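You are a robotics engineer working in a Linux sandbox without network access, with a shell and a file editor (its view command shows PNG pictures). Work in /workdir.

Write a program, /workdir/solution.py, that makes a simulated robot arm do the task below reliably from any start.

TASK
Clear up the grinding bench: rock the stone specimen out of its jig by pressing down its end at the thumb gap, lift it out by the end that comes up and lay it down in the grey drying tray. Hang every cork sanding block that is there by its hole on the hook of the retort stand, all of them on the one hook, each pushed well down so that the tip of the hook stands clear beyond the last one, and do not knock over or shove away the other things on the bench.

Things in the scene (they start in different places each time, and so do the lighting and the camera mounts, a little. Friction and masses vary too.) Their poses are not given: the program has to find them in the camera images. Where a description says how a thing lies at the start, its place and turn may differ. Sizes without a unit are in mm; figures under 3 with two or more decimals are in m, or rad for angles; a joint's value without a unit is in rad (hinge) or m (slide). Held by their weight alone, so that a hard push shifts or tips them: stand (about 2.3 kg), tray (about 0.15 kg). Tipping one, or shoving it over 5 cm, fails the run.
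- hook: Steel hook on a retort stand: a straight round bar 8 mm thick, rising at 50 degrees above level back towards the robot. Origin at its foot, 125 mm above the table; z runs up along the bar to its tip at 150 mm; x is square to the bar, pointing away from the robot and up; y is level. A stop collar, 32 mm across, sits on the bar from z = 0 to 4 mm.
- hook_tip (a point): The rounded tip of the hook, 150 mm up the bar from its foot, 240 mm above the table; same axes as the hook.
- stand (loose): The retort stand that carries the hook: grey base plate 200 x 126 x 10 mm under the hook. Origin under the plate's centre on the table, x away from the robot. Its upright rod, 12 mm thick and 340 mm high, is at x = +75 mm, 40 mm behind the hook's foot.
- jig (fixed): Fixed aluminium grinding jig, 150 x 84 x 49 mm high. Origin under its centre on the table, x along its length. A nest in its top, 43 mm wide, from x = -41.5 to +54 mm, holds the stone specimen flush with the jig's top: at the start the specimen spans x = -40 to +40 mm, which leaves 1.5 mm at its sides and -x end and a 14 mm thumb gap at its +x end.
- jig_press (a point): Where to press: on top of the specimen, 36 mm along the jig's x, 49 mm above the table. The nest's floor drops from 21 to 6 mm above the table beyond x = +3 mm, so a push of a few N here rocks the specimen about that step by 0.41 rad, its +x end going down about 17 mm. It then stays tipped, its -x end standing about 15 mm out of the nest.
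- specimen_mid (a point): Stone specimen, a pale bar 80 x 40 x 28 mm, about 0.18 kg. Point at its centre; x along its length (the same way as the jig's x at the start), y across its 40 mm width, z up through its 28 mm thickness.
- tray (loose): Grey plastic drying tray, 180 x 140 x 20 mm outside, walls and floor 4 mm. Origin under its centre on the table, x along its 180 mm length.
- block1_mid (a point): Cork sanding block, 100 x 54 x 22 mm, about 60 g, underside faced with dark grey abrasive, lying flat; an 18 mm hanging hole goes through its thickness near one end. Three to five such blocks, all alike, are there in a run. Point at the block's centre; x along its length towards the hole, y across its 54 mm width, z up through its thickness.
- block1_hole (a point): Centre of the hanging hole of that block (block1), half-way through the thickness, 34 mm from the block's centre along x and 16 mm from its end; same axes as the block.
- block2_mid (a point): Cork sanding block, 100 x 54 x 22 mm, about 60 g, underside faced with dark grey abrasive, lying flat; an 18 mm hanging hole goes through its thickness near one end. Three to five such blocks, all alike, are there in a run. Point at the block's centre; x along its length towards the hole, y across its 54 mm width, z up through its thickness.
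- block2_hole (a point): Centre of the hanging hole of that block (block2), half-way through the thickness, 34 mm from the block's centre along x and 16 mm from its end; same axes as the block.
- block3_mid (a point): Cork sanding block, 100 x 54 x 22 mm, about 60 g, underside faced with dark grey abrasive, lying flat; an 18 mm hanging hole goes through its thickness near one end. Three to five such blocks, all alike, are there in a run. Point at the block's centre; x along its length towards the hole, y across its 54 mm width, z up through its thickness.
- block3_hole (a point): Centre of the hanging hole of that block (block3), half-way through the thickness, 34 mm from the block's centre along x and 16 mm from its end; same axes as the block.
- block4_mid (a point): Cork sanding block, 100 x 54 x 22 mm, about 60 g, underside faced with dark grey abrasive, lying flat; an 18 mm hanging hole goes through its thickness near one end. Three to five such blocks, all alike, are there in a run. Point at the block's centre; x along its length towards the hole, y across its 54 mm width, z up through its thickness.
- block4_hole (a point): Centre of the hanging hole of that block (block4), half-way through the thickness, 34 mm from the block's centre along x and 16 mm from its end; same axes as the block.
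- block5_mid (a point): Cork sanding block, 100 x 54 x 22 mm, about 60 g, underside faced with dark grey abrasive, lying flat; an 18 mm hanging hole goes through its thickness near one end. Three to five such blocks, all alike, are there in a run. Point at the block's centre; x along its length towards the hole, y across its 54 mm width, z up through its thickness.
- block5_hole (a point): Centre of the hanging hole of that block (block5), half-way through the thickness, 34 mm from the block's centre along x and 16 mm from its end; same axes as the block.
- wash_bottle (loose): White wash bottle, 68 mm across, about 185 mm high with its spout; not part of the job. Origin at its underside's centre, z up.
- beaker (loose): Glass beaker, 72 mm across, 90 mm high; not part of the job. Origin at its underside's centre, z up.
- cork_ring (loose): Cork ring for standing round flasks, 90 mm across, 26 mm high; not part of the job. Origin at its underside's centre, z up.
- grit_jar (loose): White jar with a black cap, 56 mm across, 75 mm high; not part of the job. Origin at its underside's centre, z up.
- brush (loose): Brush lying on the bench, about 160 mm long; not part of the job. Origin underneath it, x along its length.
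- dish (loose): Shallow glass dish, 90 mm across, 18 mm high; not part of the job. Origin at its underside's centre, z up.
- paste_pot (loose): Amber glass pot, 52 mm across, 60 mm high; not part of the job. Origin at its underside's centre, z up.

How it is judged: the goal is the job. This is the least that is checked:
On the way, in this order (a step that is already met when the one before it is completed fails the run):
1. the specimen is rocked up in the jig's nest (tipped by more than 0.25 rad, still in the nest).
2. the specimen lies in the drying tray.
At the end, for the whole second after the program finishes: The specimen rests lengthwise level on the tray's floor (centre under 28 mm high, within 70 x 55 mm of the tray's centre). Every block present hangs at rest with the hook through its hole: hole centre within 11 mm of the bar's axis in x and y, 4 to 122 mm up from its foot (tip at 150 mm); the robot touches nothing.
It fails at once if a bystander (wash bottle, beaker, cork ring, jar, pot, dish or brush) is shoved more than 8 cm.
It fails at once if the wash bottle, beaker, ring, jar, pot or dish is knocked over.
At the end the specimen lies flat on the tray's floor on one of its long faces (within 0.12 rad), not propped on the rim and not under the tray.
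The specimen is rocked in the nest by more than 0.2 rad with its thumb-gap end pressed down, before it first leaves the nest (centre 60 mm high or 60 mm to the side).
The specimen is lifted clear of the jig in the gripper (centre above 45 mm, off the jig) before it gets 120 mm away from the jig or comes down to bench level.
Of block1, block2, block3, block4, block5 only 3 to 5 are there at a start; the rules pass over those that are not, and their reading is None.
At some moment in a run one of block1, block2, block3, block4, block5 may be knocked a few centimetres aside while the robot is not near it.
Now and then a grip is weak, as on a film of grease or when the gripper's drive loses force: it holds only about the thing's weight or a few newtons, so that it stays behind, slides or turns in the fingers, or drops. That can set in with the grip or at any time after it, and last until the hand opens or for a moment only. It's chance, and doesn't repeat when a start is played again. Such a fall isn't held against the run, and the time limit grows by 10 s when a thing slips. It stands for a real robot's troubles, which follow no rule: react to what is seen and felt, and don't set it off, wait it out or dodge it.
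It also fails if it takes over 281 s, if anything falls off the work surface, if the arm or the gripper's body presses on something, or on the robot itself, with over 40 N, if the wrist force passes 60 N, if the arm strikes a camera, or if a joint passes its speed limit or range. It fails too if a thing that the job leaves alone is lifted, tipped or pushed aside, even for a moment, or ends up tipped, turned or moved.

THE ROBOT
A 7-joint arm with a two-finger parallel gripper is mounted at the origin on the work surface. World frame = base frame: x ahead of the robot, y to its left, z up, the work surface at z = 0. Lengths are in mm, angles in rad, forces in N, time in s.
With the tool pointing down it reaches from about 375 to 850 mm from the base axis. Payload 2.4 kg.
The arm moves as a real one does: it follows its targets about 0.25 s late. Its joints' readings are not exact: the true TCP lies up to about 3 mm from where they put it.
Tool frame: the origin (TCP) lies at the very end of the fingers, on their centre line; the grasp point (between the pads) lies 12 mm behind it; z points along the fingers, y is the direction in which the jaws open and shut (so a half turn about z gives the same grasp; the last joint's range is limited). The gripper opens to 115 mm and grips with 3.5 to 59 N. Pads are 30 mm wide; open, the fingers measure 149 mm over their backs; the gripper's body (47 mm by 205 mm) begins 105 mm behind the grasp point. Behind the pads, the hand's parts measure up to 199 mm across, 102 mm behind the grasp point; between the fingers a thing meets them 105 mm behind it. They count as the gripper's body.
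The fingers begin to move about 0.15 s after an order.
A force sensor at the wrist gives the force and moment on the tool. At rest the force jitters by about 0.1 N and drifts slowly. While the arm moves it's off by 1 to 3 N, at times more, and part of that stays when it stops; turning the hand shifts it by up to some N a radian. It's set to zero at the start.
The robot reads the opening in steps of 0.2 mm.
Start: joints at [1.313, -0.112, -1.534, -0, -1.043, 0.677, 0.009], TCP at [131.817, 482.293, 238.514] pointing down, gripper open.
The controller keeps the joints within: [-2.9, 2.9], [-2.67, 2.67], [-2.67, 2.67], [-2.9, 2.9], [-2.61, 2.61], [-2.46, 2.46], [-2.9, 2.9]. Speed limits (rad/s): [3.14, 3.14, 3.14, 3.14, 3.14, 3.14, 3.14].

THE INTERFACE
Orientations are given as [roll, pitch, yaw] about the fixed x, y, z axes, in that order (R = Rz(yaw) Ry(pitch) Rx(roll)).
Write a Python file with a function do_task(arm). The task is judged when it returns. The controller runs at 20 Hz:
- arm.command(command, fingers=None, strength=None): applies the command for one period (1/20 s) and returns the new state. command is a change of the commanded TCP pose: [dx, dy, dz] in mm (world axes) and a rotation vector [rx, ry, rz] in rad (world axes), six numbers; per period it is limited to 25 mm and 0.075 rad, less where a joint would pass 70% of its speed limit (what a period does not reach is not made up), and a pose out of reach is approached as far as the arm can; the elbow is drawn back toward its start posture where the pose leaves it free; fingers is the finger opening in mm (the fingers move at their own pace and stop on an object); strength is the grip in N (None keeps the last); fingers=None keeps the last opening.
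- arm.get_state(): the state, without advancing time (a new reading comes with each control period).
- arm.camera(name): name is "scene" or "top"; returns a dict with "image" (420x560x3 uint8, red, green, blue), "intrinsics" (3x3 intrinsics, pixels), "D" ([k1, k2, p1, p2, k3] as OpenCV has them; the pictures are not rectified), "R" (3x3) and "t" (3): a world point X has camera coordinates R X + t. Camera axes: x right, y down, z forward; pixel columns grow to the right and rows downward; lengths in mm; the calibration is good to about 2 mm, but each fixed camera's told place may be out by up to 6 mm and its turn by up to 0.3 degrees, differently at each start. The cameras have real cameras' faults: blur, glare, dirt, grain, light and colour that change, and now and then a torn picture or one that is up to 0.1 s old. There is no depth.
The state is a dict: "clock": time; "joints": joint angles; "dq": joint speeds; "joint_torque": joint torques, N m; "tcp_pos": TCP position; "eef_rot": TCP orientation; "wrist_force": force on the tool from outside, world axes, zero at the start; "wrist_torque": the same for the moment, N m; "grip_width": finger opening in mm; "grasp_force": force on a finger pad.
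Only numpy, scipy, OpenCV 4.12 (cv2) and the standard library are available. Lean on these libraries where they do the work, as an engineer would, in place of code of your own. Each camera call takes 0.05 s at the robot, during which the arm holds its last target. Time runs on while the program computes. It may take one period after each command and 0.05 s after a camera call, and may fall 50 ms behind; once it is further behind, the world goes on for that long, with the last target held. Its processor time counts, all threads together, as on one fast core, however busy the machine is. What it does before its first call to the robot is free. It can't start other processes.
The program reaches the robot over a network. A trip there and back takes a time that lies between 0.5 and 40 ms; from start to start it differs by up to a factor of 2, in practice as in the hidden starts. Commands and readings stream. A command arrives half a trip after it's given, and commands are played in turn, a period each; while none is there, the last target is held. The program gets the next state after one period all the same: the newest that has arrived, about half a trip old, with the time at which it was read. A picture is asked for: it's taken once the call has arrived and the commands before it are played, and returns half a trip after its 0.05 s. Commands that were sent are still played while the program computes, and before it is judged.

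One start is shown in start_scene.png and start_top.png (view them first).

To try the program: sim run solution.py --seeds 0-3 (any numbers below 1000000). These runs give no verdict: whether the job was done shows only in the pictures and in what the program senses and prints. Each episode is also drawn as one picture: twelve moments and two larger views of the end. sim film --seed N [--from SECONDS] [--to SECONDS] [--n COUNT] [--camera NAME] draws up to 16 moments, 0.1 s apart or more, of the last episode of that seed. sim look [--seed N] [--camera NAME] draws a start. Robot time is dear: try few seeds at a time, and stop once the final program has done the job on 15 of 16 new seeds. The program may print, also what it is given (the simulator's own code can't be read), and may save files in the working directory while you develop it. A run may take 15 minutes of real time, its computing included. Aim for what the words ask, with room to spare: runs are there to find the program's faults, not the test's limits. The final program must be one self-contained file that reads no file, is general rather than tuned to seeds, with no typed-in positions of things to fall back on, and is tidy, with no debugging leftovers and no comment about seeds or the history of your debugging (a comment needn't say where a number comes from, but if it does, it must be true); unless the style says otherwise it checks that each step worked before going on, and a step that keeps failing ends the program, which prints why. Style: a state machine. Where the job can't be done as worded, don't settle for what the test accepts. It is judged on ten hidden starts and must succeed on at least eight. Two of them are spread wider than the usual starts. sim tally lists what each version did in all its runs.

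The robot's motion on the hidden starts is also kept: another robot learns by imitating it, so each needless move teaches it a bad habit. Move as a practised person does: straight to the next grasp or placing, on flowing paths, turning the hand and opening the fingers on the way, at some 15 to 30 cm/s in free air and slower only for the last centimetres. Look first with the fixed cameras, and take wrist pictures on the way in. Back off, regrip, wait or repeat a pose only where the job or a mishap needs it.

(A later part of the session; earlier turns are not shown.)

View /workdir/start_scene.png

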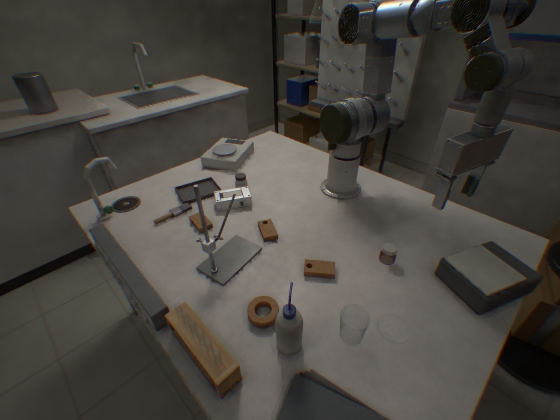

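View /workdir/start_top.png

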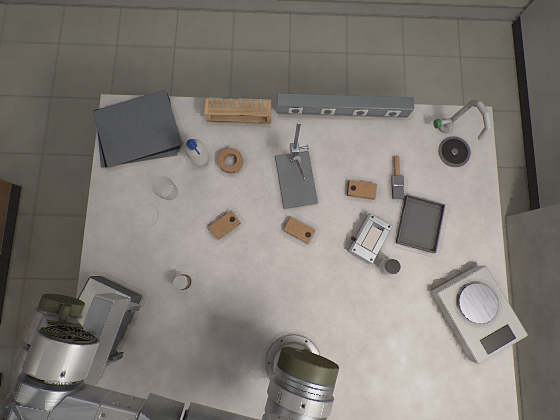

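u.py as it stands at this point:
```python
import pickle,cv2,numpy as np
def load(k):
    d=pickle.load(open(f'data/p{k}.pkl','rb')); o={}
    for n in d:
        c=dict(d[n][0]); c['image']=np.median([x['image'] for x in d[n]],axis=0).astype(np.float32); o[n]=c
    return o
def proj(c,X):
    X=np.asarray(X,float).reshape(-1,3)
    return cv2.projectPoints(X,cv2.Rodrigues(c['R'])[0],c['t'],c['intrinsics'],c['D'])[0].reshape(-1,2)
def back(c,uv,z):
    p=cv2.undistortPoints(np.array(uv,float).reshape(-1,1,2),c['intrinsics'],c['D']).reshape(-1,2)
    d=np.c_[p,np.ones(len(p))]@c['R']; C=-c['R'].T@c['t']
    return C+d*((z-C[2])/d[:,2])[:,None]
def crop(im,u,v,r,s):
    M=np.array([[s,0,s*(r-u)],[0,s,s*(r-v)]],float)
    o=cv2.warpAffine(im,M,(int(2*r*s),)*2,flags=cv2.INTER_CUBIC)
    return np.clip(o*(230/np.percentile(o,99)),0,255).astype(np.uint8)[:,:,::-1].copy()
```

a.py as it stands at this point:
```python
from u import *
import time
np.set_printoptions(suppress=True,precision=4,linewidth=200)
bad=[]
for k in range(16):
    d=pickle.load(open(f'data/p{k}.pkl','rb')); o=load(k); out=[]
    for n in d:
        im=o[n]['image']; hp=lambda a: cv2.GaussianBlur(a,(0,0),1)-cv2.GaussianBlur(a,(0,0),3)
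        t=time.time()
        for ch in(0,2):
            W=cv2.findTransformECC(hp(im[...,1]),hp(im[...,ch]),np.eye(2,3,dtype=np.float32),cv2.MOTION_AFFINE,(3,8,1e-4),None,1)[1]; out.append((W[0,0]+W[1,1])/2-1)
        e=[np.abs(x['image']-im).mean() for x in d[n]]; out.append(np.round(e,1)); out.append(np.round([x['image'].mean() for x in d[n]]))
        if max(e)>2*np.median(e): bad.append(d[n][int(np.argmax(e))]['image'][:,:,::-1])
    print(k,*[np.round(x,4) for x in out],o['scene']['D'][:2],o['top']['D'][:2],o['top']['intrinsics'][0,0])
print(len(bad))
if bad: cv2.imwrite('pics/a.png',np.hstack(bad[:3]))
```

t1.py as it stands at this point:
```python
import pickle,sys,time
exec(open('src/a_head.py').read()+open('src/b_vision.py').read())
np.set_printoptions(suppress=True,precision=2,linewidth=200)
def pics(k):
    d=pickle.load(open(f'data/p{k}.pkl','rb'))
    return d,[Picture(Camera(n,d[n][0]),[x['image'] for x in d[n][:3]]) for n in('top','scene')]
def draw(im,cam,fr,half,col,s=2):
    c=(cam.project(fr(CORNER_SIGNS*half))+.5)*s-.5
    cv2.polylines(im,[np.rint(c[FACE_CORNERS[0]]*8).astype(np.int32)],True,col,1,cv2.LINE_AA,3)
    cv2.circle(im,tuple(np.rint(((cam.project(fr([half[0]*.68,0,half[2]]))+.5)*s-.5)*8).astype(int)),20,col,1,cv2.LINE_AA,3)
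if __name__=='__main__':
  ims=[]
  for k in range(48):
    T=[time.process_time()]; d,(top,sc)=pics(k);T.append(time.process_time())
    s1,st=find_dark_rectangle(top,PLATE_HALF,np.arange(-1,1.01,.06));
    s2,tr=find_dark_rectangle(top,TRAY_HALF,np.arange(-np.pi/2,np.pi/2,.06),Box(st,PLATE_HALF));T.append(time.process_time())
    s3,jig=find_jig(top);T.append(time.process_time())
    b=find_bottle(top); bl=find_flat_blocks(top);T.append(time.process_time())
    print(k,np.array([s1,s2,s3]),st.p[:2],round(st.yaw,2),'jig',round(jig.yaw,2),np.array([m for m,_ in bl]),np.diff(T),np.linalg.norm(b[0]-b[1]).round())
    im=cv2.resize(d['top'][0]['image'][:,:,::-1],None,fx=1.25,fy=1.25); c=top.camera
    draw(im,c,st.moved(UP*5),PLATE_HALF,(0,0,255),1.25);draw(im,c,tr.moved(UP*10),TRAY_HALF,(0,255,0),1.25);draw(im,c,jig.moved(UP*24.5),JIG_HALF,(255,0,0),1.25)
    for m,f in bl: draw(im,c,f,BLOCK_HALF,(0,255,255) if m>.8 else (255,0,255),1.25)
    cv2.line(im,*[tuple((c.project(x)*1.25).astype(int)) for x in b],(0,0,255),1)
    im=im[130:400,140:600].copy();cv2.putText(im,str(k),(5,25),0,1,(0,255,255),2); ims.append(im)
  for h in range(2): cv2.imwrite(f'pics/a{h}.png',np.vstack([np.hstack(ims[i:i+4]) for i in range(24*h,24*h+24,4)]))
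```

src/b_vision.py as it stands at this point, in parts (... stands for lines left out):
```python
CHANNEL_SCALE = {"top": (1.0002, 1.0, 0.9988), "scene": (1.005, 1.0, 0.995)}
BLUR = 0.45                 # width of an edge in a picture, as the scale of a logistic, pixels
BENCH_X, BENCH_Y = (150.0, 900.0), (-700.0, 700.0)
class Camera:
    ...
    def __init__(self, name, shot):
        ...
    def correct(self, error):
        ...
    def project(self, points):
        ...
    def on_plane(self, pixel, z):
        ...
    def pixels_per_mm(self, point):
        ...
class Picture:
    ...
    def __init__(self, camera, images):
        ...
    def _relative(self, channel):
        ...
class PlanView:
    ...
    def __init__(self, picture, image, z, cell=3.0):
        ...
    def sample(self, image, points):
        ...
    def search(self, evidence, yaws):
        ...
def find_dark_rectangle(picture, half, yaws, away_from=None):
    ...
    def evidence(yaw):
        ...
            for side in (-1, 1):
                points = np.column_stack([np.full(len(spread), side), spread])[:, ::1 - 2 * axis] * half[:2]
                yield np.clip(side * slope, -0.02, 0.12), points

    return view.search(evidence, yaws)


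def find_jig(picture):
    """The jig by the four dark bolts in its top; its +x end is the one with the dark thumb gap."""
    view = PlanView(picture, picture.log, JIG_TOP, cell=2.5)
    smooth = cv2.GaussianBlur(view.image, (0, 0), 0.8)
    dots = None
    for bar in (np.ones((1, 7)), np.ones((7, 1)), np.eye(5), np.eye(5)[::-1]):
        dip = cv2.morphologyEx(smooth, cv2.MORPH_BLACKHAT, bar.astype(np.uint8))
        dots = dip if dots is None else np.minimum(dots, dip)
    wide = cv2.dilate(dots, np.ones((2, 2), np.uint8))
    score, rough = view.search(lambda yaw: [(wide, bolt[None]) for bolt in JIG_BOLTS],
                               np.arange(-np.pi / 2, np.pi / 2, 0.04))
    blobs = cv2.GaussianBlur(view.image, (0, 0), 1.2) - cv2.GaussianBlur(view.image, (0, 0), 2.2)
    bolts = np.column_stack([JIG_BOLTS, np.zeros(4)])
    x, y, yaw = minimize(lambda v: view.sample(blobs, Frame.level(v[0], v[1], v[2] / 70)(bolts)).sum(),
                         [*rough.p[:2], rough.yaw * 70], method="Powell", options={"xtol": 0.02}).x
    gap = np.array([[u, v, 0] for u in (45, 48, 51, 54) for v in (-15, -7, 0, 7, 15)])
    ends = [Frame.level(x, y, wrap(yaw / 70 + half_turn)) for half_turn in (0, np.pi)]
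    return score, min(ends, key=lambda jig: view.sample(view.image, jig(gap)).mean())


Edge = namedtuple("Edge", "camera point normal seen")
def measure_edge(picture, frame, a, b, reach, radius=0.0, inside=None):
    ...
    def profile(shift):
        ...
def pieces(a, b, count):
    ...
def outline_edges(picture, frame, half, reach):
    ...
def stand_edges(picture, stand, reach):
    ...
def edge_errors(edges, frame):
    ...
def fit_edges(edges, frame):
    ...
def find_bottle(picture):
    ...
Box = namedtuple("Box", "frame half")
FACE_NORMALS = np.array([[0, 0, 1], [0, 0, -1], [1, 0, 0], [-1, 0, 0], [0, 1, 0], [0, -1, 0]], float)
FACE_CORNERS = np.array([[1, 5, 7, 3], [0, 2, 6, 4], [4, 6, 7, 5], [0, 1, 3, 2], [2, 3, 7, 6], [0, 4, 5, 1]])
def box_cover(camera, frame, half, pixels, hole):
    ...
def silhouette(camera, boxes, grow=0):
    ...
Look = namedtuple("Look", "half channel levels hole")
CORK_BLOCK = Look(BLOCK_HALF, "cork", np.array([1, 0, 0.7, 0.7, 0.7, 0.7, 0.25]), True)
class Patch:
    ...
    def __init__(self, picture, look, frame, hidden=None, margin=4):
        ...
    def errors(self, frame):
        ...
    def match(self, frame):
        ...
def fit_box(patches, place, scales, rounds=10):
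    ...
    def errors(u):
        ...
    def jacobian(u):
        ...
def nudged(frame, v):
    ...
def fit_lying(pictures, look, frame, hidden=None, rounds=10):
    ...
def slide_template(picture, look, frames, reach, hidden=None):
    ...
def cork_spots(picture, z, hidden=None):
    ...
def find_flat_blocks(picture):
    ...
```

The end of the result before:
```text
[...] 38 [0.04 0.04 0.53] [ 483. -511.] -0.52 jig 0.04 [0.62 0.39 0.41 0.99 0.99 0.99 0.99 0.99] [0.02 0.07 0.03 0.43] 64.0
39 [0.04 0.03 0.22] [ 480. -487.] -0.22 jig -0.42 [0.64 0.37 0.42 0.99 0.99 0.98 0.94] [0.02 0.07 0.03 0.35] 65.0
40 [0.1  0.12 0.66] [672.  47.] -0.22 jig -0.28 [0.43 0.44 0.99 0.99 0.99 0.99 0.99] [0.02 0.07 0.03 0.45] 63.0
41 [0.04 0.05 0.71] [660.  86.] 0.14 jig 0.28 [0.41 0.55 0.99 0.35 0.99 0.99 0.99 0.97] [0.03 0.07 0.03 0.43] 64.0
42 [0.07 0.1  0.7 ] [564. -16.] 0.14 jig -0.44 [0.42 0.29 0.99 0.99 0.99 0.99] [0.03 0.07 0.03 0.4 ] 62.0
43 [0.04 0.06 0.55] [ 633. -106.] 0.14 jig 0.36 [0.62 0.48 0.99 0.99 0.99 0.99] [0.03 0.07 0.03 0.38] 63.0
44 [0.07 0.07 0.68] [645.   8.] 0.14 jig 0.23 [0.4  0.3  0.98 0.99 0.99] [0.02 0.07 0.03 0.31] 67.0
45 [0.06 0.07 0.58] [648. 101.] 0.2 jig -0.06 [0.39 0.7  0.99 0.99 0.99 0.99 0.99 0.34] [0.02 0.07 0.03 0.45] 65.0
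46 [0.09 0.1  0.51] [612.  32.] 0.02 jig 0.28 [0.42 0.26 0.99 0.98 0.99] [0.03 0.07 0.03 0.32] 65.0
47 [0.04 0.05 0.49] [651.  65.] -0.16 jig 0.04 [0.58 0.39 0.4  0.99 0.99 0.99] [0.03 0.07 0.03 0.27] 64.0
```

```bash
cd /workdir; python3 - <<'E'
s=open('src/b_vision.py').read()
s=s.replace('''def find_jig(picture):''','''def find_stand_and_tray(picture):
    """The two grey rectangles are much alike: try each first, and keep the better pair."""
    stand_yaws, tray_yaws = np.arange(-1.0, 1.01, 0.05), np.arange(-np.pi / 2, np.pi / 2, 0.05)
    stand = find_dark_rectangle(picture, PLATE_HALF, stand_yaws)
    tray = find_dark_rectangle(picture, TRAY_HALF, tray_yaws)
    if np.linalg.norm(stand[1].p - tray[1].p) > 100:
        return stand, tray
    pairs = [(stand, find_dark_rectangle(picture, TRAY_HALF, tray_yaws, Box(stand[1], PLATE_HALF))),
             (find_dark_rectangle(picture, PLATE_HALF, stand_yaws, Box(tray[1], TRAY_HALF)), tray)]
    return max(pairs, key=lambda pair: pair[0][0] * pair[1][0])


def find_jig(picture):''')
open('src/b_vision.py','w').write(s)
s=open('t1.py').read()
a=s.index("    s1,st=");b=s.index("T.append(time.process_time())\n    s3")
s=s[:a]+"    (s1,st),(s2,tr)=find_stand_and_tray(top);"+s[b:]
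open('t1.py','w').write(s)
E
export OMP_NUM_THREADS=1 OPENBLAS_NUM_THREADS=1; python3 t1.py | cut -c1-50 | paste - - -
```

View /workdir/pics/a0.png

View /workdir/pics/a1.png

```text
0 [0.03 0.1  0.82] [615.   2.] -0.3 jig 0.12 [0.46	1 [0.08 0.12 0.51] [663. 122.] 0.2 jig 0.36 [0.25 	2 [0.08 0.09 0.91] [567. -55.] -0.2 jig -0.25 [0.5
3 [0.06 0.06 0.75] [ 603. -133.] 0.05 jig -0.11 [0	4 [0.03 0.09 0.73] [672. -13.] -0.1 jig -0.44 [0.4	5 [0.1  0.12 0.53] [591. 110.] -0.1 jig -0.81 [0.4
6 [0.09 0.08 0.84] [660.  89.] -0.05 jig -0.28 [0.	7 [0.04 0.07 0.86] [ 561. -388.] 0.55 jig 0.38 [0.	8 [0.09 0.07 0.63] [648. -13.] 0.1 jig -0.16 [0.49
9 [0.06 0.1  0.68] [693.   8.] 0.1 jig 0.51 [0.46 	10 [0.06 0.12 0.64] [588.  77.] -0.1 jig 0.28 [0.3	11 [0.04 0.08 0.51] [642. -10.] -0.1 jig -0.51 [0.
12 [0.05 0.05 0.54] [648. 116.] -0.2 jig -0.05 [0.	13 [0.05 0.09 0.56] [615. 161.] -0.1 jig -0.27 [0.	14 [0.05 0.06 0.43] [630.  74.] 0.1 jig -0.29 [0.5
15 [0.09 0.07 0.31] [606.  53.] -0.2 jig 0.25 [0.5	16 [0.08 0.07 0.8 ] [645.  17.] -0.2 jig 0.4 [0.49	17 [0.06 0.09 0.52] [678. 113.] -0.2 jig -0.37 [0.
18 [0.05 0.12 0.72] [537.  44.] -0.05 jig -0.27 [0	19 [0.06 0.05 0.59] [606.   8.] -0.05 jig 0.36 [0.	20 [0.07 0.1  0.48] [675. -52.] -0.05 jig -0.04 [0
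21 [0.04 0.1  0.57] [687.  44.] 0.1 jig -0.36 [0.5	22 [0.07 0.05 0.3 ] [591. 134.] -0.2 jig -0.49 [0.	23 [0.07 0.11 0.29] [ 567. -112.] 0.05 jig -0.12 [
24 [0.07 0.07 0.82] [537.  71.] 0.0 jig -0.18 [0.3	25 [0.04 0.06 0.64] [612.  68.] -0.05 jig -0.03 [0	26 [0.07 0.07 0.7 ] [606.  -7.] 0.05 jig -0.14 [0.
27 [0.05 0.05 0.68] [627. 101.] -0.1 jig 0.05 [0.4	28 [0.05 0.05 0.74] [663.  11.] -0.25 jig 0.53 [0.	29 [0.09 0.09 0.78] [558. -94.] -0.15 jig 0.24 [0.
30 [0.07 0.07 0.55] [672. -91.] 0.05 jig -0.07 [0.	31 [0.04 0.07 0.58] [ 498. -424.] 0.0 jig -0.15 [0	32 [0.06 0.1  0.65] [681.  65.] -0.05 jig 0.5 [0.4
33 [0.03 0.11 0.45] [531. 245.] 0.5 jig 0.27 [0.41	34 [0.05 0.07 0.78] [678. -61.] 0.05 jig -0.05 [0.	35 [0.05 0.06 0.67] [609. -91.] 0.05 jig 0.67 [0.4
36 [0.04 0.08 0.63] [ 654. -118.] -0.1 jig 0.28 [0	37 [0.05 0.09 0.97] [675.  62.] 0.05 jig -0.24 [0.	38 [0.03 0.06 0.53] [633.  -7.] 0.1 jig 0.04 [0.62
39 [0.03 0.07 0.22] [ 678. -100.] -0.2 jig -0.42 [	40 [0.1  0.11 0.66] [672.  47.] -0.2 jig -0.28 [0.	41 [0.04 0.06 0.71] [660.  86.] 0.15 jig 0.28 [0.4
42 [0.05 0.1  0.7 ] [567. -16.] 0.05 jig -0.44 [0.	43 [0.04 0.06 0.55] [627. -97.] 0.25 jig 0.36 [0.6	44 [0.06 0.09 0.68] [645.   5.] 0.2 jig 0.23 [0.4 
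45 [0.06 0.07 0.58] [648. 101.] 0.2 jig -0.06 [0.3	46 [0.07 0.11 0.51] [612.  32.] 0.05 jig 0.28 [0.4	47 [0.04 0.05 0.49] [651.  62.] -0.2 jig 0.04 [0.5
```

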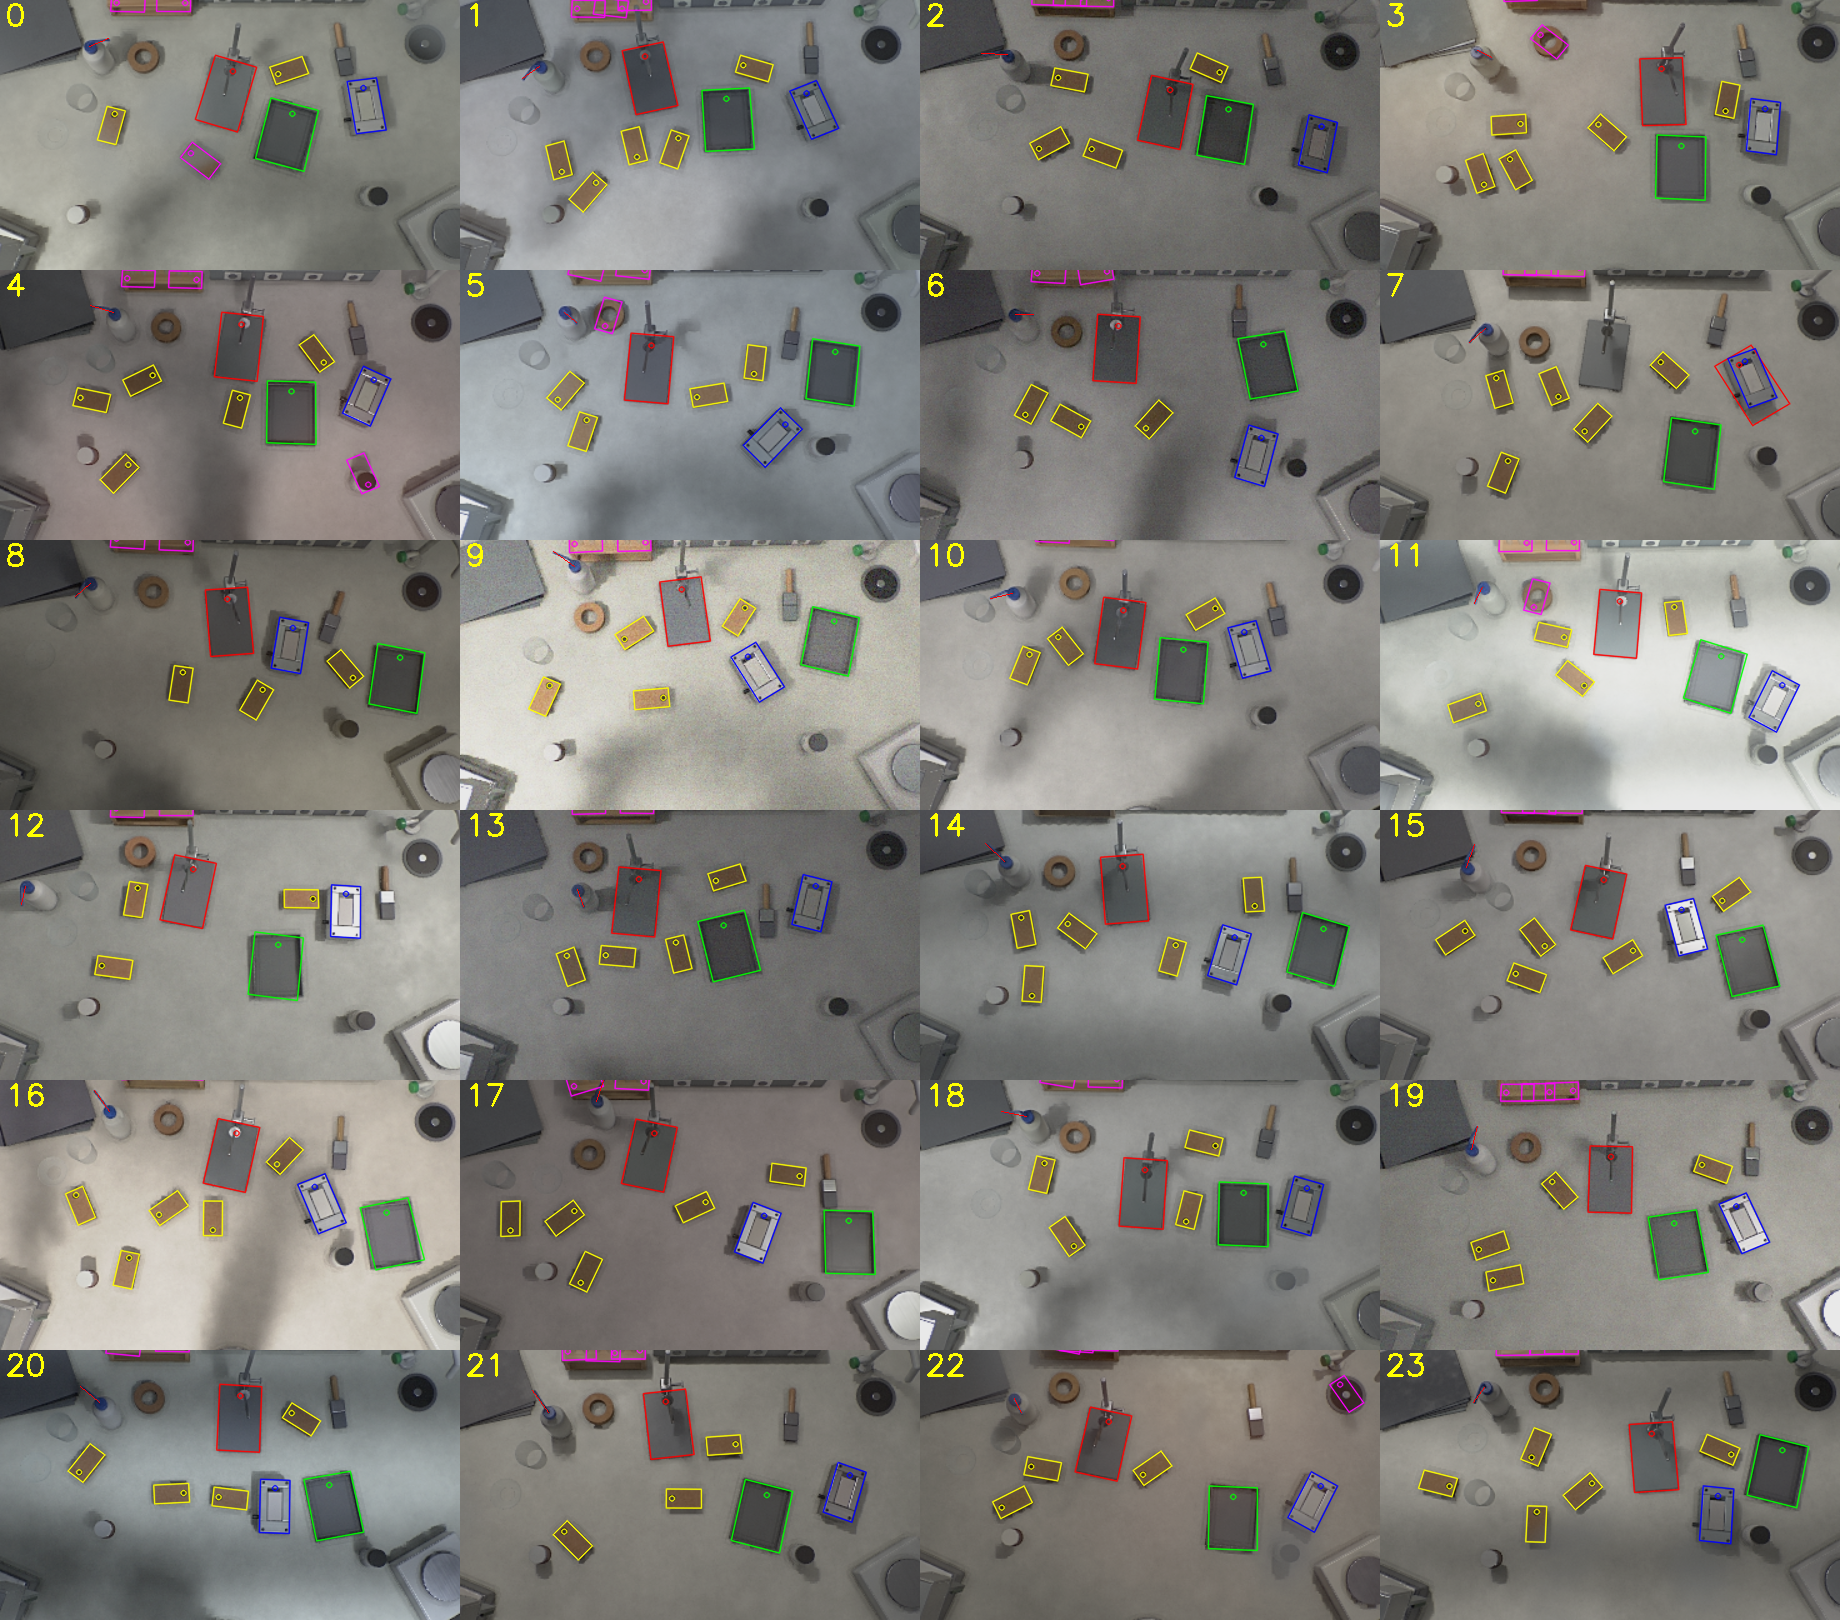

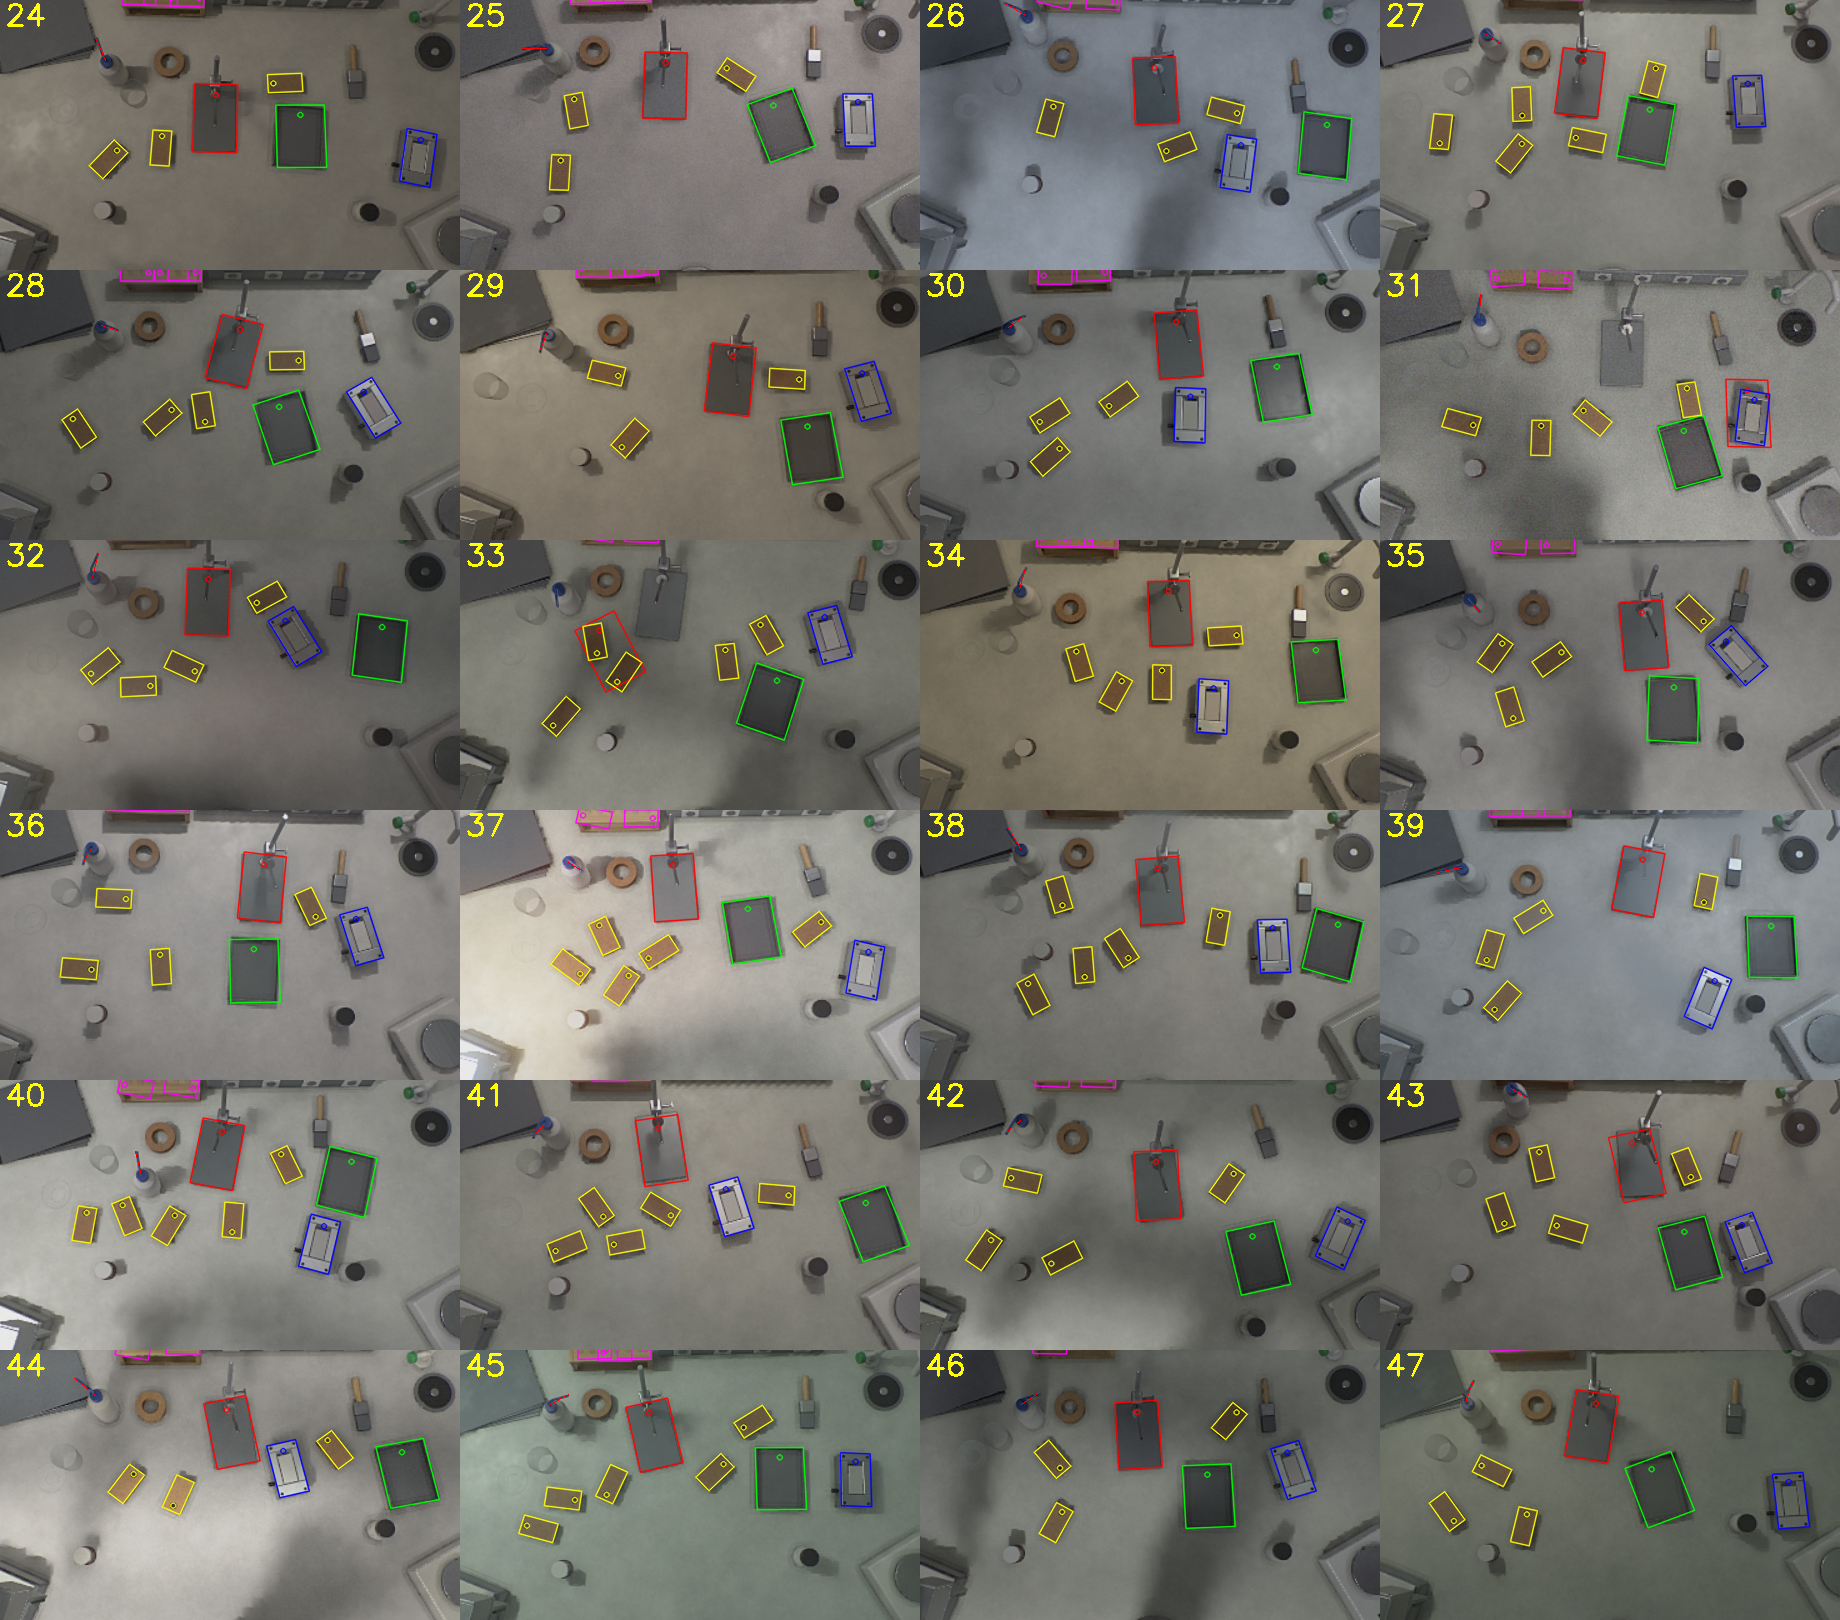

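```bash
cd /workdir; cat > a.py <<'E'
from u import *
from scipy.spatial.transform import Rotation as Ro
log,pics=pickle.load(open('data/motion.pkl','rb'))
ax=np.array([[0,0,1],[0,1,0],[0,-1,0],[0,0,1],[0,-1,0],[0,1,0],[0,0,1.]])
L=np.array([[0,0,322.19],[0,0,324.06],[0,12.42,228.71],[0,0,228.71],[0,0,133.78],[0,-16.82,0],[0,0,369.38]])
def fk(q):
    R=Ro.identity();p=np.zeros(3);o=[]
    for j in range(7): R=R*Ro.from_rotvec(q[j]*ax[j]);o.append((p,R));p=p+R.apply(L[j])
    return o,p
ims=[]
for i,n in((0,1),(3,1),(4,1),(4,0),(7,1),(0,0)):
    s,cs=pics[i];c=cs[n]; im=np.median([x['image'] for x in cs[n::2]],0).astype(np.float32)
    o,p=fk(s['joints']);R=o[6][1]
    ctr=p-R.apply([0,0,300]);uv=proj(c,ctr)[0]; r=int(300/(c['R']@ctr+c['t'])[2]*c['intrinsics'][0,0]);sc=320/r
    I=crop(im,*uv,r,sc)
    def pl(X,col): cv2.polylines(I,[((proj(c,X)-uv+r)*sc).astype(np.int32)],True,col,1,cv2.LINE_AA)
    a=np.linspace(0,6.28,30)
    for z in(117,200): pl(p+R.apply([[x*23.5,y*102.5,-z] for x,y in((1,1),(1,-1),(-1,-1),(-1,1))]),(0,0,255))
    for z in(240,300): pl(p+R.apply(np.c_[35*np.cos(a),35*np.sin(a),-z+0*a]),(0,255,0))
    c6=p-R.apply([0,0,369.38])
    for y,col in((-90,(255,0,0)),(0,(255,255,0)),(90,(0,255,255))): pl(c6+o[5][1].apply(np.c_[45*np.cos(a),y+0*a,45*np.sin(a)]),col)
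    ims.append(cv2.resize(I,(640,640)))
cv2.imwrite('pics/a.png',np.vstack([np.hstack(ims[i:i+3]) for i in(0,3)]))
E
python3 a.py
```

View /workdir/pics/a.png

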